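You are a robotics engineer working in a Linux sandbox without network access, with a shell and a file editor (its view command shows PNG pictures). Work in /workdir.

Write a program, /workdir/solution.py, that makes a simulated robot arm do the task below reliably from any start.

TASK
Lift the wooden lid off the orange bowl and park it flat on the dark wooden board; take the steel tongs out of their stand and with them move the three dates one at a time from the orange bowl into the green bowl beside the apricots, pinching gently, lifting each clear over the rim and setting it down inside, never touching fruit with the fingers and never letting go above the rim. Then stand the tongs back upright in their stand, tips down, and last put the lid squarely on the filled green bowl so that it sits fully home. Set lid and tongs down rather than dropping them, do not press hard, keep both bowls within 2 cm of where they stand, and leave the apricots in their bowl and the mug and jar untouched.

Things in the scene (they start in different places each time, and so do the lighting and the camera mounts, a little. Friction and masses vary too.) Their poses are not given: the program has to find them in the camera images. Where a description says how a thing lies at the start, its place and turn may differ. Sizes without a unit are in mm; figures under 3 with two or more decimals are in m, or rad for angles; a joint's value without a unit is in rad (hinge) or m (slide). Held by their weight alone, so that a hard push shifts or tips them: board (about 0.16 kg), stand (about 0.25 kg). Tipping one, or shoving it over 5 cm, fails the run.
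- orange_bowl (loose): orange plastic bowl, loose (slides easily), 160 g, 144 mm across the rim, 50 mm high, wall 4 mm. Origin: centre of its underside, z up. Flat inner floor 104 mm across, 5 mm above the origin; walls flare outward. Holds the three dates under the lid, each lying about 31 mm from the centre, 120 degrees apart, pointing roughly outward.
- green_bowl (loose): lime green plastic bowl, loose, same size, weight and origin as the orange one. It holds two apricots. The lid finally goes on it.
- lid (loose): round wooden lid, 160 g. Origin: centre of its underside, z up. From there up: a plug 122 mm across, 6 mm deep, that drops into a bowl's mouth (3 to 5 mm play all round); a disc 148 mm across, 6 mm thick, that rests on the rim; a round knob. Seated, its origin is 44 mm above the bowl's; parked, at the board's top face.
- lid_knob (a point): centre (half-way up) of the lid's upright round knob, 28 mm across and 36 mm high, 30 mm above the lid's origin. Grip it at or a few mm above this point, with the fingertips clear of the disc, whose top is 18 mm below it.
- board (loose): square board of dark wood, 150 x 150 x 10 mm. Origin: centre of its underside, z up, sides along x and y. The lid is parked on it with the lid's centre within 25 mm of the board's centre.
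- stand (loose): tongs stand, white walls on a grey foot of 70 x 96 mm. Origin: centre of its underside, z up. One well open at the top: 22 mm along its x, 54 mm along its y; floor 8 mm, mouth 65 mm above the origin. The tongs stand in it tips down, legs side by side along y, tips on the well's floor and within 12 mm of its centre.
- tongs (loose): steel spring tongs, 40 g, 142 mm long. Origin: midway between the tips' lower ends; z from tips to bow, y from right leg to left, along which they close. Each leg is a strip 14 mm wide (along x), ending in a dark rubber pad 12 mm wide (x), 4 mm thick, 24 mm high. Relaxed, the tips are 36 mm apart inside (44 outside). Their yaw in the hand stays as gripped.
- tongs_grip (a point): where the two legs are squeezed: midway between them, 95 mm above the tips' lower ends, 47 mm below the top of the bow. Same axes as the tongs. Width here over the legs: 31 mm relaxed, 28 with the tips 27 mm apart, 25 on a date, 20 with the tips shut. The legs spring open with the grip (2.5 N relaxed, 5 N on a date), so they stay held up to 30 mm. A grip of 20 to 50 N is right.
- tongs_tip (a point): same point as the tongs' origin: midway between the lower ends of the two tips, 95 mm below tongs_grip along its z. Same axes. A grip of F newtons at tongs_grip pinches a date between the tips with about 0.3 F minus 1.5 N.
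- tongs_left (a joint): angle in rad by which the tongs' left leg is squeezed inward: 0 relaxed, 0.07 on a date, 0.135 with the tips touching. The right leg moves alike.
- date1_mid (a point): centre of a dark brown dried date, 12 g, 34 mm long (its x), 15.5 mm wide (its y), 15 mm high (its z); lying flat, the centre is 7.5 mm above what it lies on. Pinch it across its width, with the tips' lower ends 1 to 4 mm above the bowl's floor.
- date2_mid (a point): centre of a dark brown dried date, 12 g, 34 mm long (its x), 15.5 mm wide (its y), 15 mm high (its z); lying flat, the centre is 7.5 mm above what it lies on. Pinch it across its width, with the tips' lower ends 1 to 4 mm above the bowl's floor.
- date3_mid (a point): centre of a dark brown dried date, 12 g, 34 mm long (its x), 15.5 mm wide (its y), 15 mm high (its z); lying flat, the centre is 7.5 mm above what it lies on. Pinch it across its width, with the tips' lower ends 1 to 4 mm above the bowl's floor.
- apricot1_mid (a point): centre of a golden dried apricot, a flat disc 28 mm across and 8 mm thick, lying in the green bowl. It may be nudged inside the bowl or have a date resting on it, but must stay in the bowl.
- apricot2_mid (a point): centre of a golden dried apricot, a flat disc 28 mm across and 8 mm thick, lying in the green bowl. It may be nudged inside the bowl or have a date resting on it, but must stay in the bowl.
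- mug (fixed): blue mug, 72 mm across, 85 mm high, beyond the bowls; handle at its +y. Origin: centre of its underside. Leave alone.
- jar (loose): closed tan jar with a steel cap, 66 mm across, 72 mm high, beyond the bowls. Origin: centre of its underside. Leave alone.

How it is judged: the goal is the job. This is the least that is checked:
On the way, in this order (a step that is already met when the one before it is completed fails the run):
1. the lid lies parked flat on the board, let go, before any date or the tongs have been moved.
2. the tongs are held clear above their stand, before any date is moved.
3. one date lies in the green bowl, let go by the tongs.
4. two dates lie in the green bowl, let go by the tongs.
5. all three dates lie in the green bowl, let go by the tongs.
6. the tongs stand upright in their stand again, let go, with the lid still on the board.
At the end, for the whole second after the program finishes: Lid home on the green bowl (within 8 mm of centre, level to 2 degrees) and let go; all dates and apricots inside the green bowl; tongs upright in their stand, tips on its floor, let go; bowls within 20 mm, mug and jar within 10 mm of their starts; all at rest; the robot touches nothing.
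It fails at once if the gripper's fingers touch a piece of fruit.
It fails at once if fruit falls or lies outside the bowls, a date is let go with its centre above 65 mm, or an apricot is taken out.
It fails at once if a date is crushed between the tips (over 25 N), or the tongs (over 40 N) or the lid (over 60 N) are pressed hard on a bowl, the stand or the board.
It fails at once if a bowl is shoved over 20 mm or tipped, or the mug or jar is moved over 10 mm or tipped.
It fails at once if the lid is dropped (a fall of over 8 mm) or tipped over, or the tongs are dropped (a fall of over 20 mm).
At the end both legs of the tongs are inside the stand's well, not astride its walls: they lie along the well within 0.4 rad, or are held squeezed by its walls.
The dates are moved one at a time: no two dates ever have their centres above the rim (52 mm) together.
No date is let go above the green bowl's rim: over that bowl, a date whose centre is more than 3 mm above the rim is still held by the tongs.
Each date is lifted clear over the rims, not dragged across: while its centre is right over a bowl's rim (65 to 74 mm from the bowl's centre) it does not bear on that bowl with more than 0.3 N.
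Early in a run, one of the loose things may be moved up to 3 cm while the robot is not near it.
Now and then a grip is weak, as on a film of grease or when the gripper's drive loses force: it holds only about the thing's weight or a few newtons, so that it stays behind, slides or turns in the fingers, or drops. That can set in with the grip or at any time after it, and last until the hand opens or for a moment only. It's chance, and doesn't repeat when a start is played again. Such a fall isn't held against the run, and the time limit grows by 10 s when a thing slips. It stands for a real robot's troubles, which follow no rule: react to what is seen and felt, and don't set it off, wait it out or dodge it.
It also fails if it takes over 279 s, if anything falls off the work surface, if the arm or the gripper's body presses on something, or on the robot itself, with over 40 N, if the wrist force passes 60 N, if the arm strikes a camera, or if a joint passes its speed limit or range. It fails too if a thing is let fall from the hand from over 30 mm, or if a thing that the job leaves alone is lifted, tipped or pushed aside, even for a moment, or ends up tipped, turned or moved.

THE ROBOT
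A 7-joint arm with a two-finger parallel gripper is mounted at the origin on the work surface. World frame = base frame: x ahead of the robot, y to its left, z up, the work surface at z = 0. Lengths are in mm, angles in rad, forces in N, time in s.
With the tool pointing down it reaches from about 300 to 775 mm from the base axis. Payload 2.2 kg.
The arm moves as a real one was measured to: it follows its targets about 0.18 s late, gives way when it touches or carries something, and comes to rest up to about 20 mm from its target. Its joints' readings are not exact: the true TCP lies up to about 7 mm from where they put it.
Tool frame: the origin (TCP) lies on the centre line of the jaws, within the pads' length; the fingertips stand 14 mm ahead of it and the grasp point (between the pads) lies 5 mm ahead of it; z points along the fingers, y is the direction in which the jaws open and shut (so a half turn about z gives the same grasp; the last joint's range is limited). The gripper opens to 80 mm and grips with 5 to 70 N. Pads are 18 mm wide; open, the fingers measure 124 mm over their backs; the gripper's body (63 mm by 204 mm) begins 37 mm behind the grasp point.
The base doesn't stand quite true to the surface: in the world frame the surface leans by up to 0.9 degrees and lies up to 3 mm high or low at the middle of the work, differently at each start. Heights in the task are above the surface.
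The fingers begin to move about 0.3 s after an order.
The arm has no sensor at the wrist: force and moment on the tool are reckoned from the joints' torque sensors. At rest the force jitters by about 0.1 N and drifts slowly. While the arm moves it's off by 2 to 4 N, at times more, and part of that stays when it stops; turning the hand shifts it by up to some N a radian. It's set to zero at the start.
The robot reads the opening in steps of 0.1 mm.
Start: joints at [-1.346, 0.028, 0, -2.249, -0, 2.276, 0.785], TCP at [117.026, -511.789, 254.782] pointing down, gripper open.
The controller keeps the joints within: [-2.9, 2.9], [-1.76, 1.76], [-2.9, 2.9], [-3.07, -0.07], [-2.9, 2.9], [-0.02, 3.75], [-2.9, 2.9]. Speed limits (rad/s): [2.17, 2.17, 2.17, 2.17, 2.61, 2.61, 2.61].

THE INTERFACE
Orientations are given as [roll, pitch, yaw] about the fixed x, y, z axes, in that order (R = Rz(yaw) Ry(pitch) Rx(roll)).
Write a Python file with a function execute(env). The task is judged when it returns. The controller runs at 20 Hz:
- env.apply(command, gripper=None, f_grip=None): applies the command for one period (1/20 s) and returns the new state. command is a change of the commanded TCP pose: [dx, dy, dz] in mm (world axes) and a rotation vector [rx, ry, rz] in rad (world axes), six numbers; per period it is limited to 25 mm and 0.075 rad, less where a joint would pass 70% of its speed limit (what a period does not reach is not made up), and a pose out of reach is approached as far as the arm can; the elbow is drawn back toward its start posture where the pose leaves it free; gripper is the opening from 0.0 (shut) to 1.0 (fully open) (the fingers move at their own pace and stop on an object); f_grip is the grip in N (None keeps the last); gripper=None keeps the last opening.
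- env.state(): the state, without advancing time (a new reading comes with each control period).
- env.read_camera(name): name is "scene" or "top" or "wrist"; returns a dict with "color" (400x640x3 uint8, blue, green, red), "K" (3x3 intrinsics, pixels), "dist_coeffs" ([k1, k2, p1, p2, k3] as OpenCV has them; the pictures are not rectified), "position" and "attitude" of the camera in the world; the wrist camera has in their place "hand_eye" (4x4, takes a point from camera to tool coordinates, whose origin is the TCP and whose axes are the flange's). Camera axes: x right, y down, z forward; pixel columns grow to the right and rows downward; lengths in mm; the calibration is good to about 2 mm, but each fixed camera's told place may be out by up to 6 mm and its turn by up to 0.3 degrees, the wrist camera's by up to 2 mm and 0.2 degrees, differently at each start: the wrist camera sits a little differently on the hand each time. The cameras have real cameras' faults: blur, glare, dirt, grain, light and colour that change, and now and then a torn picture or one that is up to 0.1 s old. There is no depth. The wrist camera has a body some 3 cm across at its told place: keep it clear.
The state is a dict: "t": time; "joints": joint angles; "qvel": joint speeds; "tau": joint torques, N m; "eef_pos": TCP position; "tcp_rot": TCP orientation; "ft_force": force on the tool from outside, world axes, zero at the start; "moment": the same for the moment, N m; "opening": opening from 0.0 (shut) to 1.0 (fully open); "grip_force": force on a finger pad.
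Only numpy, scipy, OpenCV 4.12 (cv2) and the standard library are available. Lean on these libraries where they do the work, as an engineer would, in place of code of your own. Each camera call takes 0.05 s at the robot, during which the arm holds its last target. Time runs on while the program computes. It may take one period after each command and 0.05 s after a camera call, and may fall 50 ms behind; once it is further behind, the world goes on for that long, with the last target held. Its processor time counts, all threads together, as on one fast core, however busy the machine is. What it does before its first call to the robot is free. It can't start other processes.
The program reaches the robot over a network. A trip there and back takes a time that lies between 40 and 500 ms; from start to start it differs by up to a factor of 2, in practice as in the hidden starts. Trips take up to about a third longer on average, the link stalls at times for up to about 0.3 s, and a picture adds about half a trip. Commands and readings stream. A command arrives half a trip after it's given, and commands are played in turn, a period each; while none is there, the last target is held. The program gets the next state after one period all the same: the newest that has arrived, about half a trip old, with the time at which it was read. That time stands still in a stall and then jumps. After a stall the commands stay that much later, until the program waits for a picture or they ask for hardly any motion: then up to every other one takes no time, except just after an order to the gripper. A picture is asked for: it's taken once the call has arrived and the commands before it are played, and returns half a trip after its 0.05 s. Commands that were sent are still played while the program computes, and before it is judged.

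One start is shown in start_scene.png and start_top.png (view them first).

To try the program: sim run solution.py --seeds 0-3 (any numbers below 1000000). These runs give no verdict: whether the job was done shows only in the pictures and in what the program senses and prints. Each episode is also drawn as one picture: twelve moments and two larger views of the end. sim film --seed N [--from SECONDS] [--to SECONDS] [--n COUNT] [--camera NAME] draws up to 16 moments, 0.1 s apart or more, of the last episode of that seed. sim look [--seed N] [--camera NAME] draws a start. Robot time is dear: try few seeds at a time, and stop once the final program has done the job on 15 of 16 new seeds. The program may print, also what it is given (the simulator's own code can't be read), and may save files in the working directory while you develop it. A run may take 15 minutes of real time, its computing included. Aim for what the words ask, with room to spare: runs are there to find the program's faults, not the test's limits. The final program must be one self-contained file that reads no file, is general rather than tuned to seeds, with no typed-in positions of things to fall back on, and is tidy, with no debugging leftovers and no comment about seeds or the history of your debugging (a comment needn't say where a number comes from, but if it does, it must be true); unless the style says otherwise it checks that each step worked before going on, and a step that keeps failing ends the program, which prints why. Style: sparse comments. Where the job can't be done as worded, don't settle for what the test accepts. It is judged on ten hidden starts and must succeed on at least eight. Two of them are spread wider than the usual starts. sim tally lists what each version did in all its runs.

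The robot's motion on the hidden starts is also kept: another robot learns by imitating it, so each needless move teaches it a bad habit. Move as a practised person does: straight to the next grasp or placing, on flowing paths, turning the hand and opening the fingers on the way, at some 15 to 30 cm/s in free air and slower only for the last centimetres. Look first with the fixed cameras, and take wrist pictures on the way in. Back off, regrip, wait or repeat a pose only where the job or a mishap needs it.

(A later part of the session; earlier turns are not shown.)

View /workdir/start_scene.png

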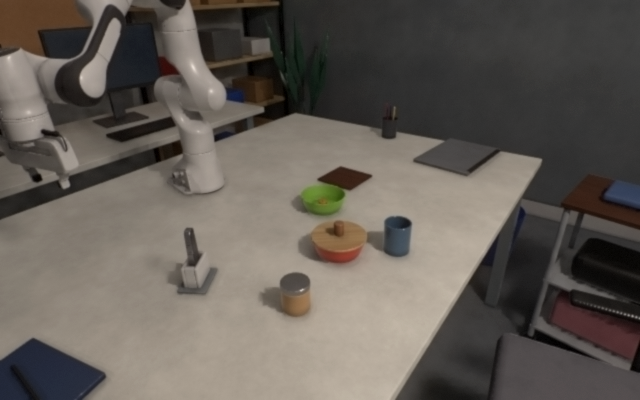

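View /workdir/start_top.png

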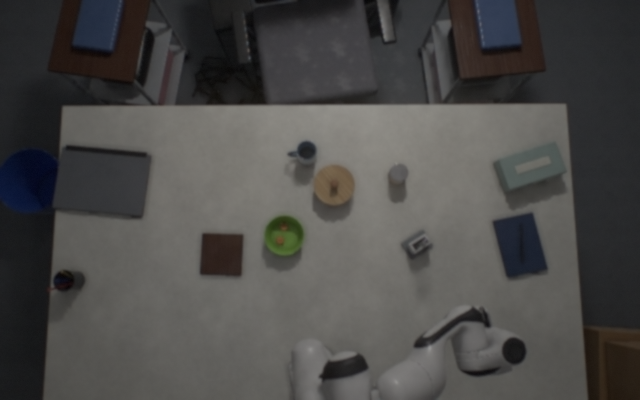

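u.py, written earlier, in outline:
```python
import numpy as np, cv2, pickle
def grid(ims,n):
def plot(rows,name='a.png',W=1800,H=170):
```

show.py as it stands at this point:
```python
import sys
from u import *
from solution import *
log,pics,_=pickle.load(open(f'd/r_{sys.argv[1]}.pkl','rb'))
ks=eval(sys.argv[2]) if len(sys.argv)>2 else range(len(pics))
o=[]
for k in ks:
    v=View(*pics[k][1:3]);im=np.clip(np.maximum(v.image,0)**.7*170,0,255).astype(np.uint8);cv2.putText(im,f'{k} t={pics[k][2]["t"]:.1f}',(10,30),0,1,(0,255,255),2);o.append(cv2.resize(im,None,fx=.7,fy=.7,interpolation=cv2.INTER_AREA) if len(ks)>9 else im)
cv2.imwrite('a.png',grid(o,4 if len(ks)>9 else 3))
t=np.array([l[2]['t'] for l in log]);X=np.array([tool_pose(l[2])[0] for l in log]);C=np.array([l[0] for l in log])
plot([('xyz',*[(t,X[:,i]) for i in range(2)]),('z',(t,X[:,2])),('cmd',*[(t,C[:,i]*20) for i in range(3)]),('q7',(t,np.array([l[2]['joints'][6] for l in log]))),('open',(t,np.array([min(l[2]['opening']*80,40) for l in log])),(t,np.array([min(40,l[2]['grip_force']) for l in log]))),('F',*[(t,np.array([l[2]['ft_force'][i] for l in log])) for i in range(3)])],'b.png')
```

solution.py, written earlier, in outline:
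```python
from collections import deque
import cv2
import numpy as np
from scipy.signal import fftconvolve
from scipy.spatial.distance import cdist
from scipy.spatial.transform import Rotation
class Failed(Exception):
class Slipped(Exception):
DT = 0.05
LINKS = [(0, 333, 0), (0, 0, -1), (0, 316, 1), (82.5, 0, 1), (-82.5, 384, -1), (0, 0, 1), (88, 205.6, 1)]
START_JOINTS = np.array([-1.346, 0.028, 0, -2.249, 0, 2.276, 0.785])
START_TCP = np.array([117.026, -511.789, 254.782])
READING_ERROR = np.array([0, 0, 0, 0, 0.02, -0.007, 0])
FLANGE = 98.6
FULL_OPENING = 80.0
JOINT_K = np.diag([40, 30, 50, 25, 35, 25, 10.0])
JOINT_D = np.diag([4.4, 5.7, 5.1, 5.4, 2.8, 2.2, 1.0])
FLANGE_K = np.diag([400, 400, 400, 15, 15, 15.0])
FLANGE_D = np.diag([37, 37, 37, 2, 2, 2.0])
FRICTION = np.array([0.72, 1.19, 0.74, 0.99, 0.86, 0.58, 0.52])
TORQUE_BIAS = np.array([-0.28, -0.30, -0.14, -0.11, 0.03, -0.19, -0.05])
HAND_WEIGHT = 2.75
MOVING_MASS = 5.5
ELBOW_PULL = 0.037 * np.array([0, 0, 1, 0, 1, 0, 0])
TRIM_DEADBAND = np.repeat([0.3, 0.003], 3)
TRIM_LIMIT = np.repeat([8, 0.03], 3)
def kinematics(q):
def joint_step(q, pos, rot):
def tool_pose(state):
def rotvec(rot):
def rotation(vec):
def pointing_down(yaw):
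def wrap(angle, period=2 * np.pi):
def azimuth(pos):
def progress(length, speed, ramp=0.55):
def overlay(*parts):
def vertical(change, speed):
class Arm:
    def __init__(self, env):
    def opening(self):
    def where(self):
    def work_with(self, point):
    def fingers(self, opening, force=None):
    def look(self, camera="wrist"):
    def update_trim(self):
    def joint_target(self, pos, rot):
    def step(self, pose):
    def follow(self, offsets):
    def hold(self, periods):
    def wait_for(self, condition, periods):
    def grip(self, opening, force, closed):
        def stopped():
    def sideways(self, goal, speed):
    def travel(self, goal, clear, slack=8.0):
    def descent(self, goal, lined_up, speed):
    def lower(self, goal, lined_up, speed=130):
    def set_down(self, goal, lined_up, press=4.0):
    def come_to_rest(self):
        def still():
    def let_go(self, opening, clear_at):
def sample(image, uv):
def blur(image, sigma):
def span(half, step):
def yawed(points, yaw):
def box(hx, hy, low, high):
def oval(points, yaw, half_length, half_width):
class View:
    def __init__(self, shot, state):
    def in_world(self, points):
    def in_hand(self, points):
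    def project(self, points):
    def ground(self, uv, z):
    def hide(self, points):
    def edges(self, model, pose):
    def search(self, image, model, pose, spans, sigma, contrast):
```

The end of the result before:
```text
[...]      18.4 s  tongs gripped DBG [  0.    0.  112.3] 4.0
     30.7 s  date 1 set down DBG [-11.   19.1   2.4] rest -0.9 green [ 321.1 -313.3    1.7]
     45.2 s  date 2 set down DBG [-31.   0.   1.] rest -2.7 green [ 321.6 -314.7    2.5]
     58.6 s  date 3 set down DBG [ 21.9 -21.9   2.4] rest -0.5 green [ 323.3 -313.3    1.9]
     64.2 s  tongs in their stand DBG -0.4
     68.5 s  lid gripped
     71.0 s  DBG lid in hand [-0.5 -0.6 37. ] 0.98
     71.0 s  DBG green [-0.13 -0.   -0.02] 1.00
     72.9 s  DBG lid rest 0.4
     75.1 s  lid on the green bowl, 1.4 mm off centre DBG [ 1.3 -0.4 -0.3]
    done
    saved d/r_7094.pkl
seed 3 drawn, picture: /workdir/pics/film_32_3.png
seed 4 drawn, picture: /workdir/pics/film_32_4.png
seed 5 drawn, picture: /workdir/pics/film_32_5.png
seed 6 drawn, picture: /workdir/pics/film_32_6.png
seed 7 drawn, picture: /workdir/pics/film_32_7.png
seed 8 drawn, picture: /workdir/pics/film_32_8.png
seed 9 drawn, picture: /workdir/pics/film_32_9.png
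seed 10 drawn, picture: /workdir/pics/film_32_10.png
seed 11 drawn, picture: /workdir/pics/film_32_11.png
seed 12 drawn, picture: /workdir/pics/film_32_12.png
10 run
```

```bash
cd /workdir; grep -A12 "seed 4: " o1.txt >/dev/null; awk '/seed 4: /,/seed 5: /' o1.txt | grep -E "tips|shifted|at date|pinch"; cat > t11.py <<'E'
from u import *
from solution import *
o=[]
for f in (6576,8918,8120,2885,1293,6612,2773,7094):
    log,pics,_=pickle.load(open(f'd/r_{f}.pkl','rb'))
    for k in (2,12):
        v=View(*pics[k][1:3]);o.append(cv2.resize(np.clip(np.maximum(v.image,0)**.7*170,0,255).astype(np.uint8),None,fx=.7,fy=.7,interpolation=cv2.INTER_AREA))
cv2.imwrite('c.png',grid(o,4))
E
python3 t11.py; python3 show.py 8918 "[4,5,6,7,8,11]"
```

View /workdir/c.png

View /workdir/a.png

```text
     20.6 s  DBG tips near 0.39 far 0.39 [ -2.4   0.  113.9] fit 0.56 [ -2.6  -0.3 113.9]
     22.1 s  DBG at date [0.4 0.2 0.4]
     22.6 s  date pinched DBG 25.3 [ 0.1  0.2 -0.6]
     25.2 s  DBG tips near 0.38 far 0.50 [  0.6   0.9 125.9] fit 0.54 [  0.5   2.  125.9]
     25.2 s  the tongs have shifted in the hand
     31.4 s  DBG tips near 0.51 far 0.50 [ -2.6   0.3 113.9] fit 0.64 [ -3.    1.1 113.9]
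     32.6 s  DBG at date [0.7 0.5 0.2]
     33.2 s  date pinched DBG 25.3 [ 0.4  0.7 -0.6]
     36.2 s  DBG tips near 0.45 far 0.45 [ -3.8   1.7 113.9] fit 0.70 [ -3.2   1.7 113.9]
     42.9 s  DBG tips near 0.52 far 0.52 [ -3.    0.5 113.9] fit 0.64 [ -2.9  -0.5 113.9]
     44.0 s  DBG at date [1.4 0.2 0.5]
     44.6 s  date pinched DBG 25.3 [ 0.5  0.3 -0.1]
     47.6 s  DBG tips near 0.39 far 0.41 [ -3.7  -3.5 119.9] fit 0.55 [ -2.6  -2.1 113.9]
     54.8 s  DBG tips near 0.76 far 0.77 [ -4.5   0.1 119.9] fit 1.00 [ -2.3   0.3 113.9]
```

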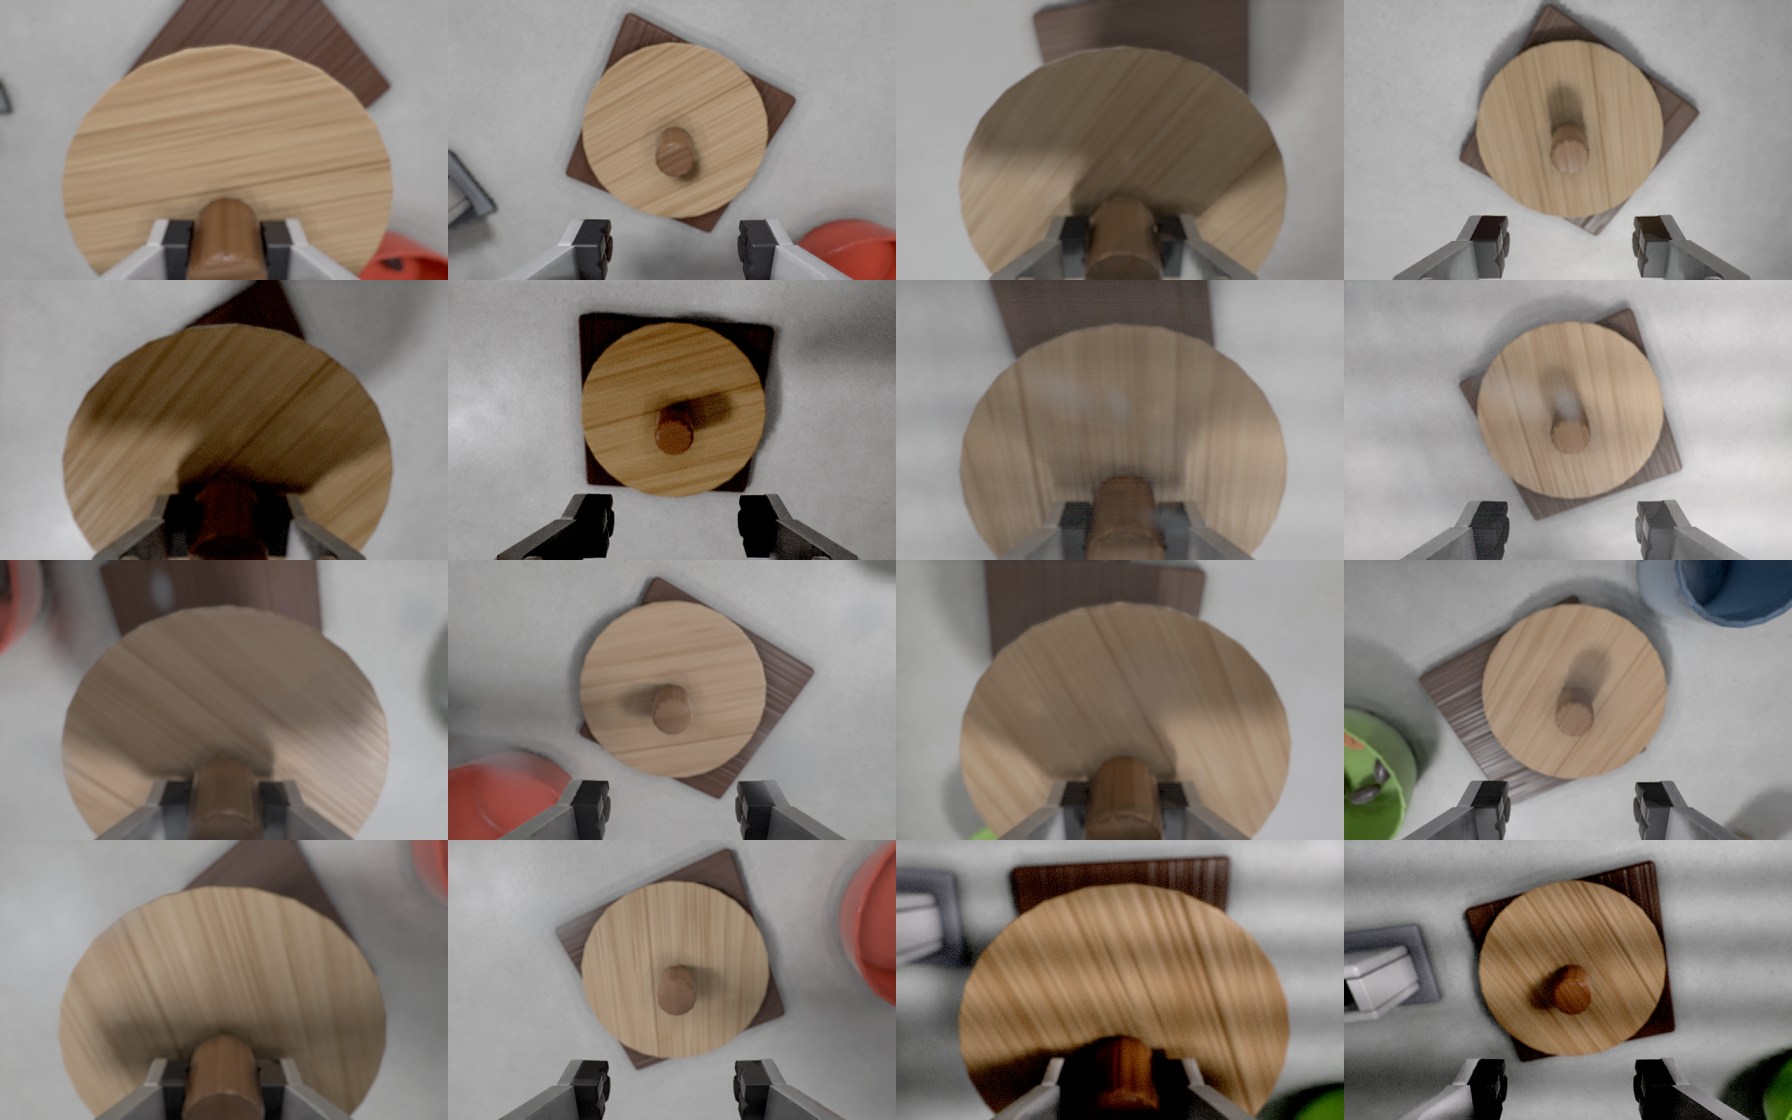

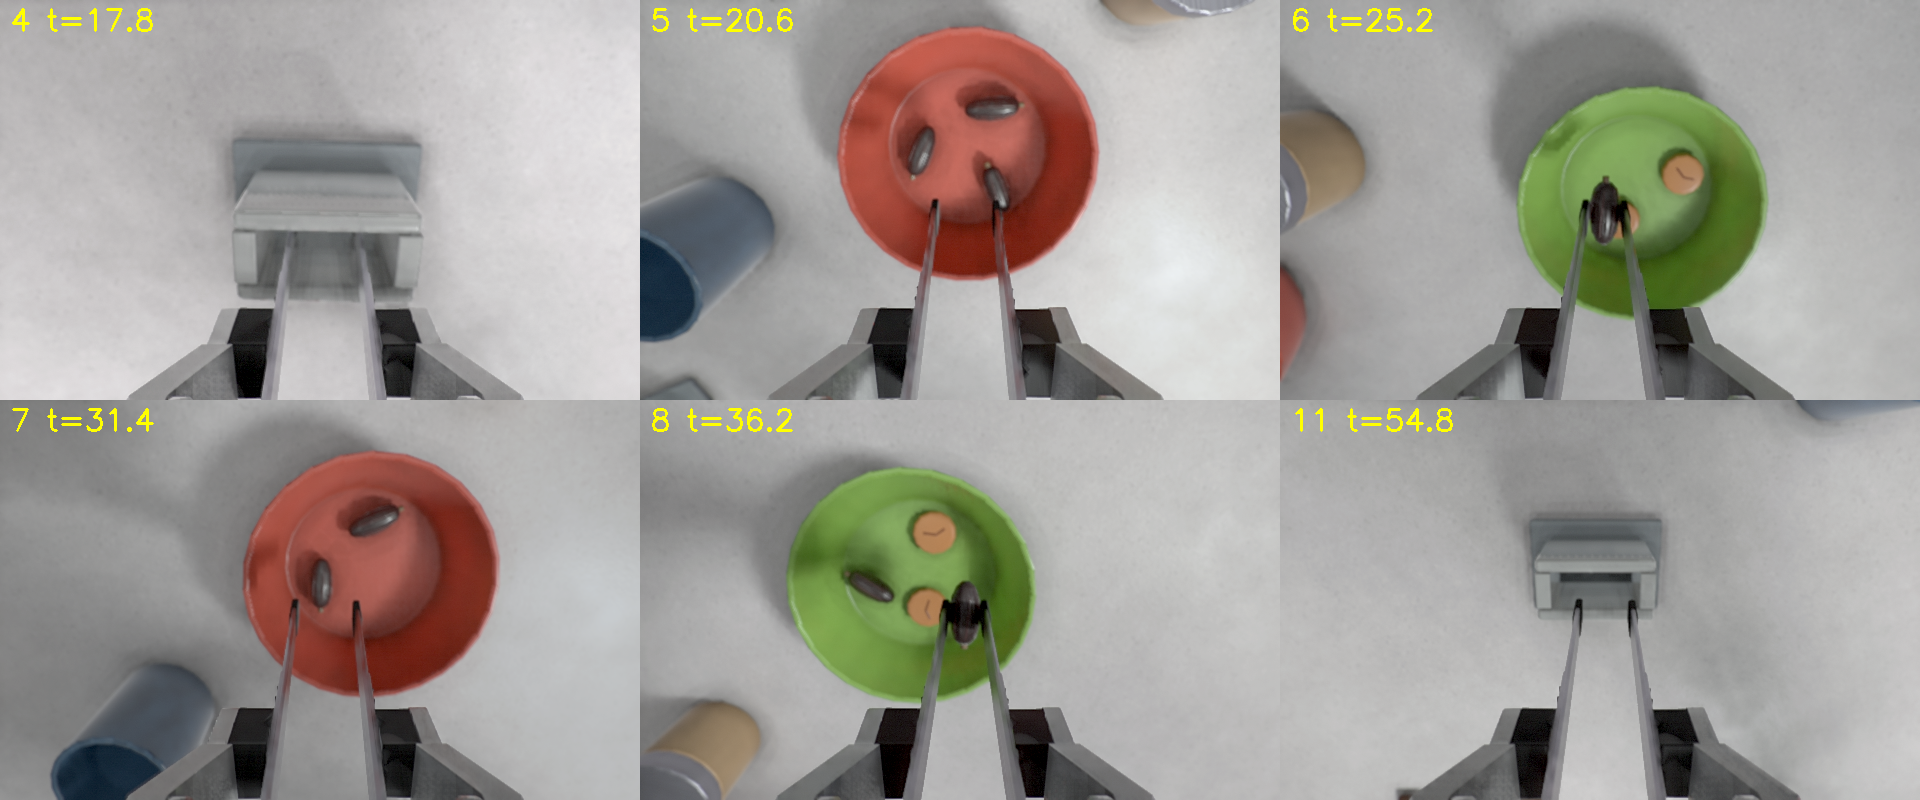

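```bash
cd /workdir; cat > t12.py <<'E'
from u import *
from solution import *
import glob,sys
rows=[]
for f in (sys.argv[1:] or sorted(glob.glob('d/r_*.pkl'))):
    log,pics,_=pickle.load(open(f,'rb'));t=np.array([l[2]['t'] for l in log])
    rows.append((f,(t,np.array([min(l[2]['opening']*80,55) for l in log])),(t,np.array([l[2]['grip_force'] for l in log]))))
plot(rows,H=120)
E
python3 t12.py; python3 - <<'E'
from u import *
from solution import *
for f in (6576,7692):
  log,pics,_=pickle.load(open(f'd/r_{f}.pkl','rb'))
  print([(round(l[2]['t'],2),round(l[2]['opening']*80,1),round(l[2]['grip_force'],1),round(l[2]['eef_pos'][2])) for l in log if 59.8<l[2]['t']<61.8][::2])
E
sim tally
```

View /workdir/a.png

```text
[(59.81, 52.0, 0.0, 49), (59.91, 52.0, 0.0, 49), (60.01, 51.3, 0.0, 49), (60.11, 43.5, 0.0, 49), (60.2, 34.7, 0.0, 49), (60.31, 27.0, 50.0, 49), (60.41, 27.0, 50.0, 49), (60.51, 27.6, 7.1, 49), (60.6, 27.6, 6.1, 49), (60.71, 27.6, 6.0, 50), (60.81, 27.6, 6.0, 54), (60.9, 27.6, 6.0, 60), (61.01, 27.3, 6.0, 73), (61.11, 9.5, 0.0, 90), (61.2, 1.3, 0.0, 107), (61.31, 0.4, 0.0, 126), (61.35, 0.4, 0.0, 132), (61.35, 0.4, 0.0, 132), (61.61, 0.4, 0.0, 160), (61.7, 0.4, 0.0, 164)]
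[(59.84, 27.0, 50.0, 52), (59.94, 27.3, 21.7, 52), (60.04, 27.4, 16.4, 52), (60.14, 27.4, 16.4, 52), (60.24, 27.4, 16.4, 54), (60.34, 27.4, 16.4, 59), (60.43, 27.3, 16.4, 69), (60.54, 18.5, 0.0, 85), (60.64, 3.0, 0.0, 103), (60.74, 0.4, 0.0, 121), (60.84, 0.4, 0.0, 136), (60.94, 0.4, 0.0, 149), (61.03, 0.4, 0.0, 157), (61.14, 0.4, 0.0, 162), (61.23, 0.4, 0.0, 162), (61.33, 0.4, 0.0, 161), (61.44, 2.1, 0.0, 160), (61.54, 10.4, 0.0, 159), (61.63, 19.4, 0.0, 159), (61.73, 29.2, 0.0, 159)]
version 1, p0.py: 12 runs, on seeds 0-11; peak wrist force 0 N, highest fall 0 mm, largest shift of a thing to be left alone 0 mm
version 2, p1.py: 2 runs, on seeds 2-3; peak wrist force 1 N, highest fall 0 mm, largest shift of a thing to be left alone 0 mm
version 3, p2.py: 2 runs, on seeds 4-5; peak wrist force 1 N, highest fall 0 mm, largest shift of a thing to be left alone 0 mm
version 4, p3.py: 3 runs, on seeds 0-2; peak wrist force 11 N, highest fall 0 mm, largest shift of a thing to be left alone 0 mm
version 5, rec.py: 13 runs, on seeds 0-12; peak wrist force 9 N, highest fall 1 mm, largest shift of a thing to be left alone 4 mm
The program as it stands hasn't run.
```

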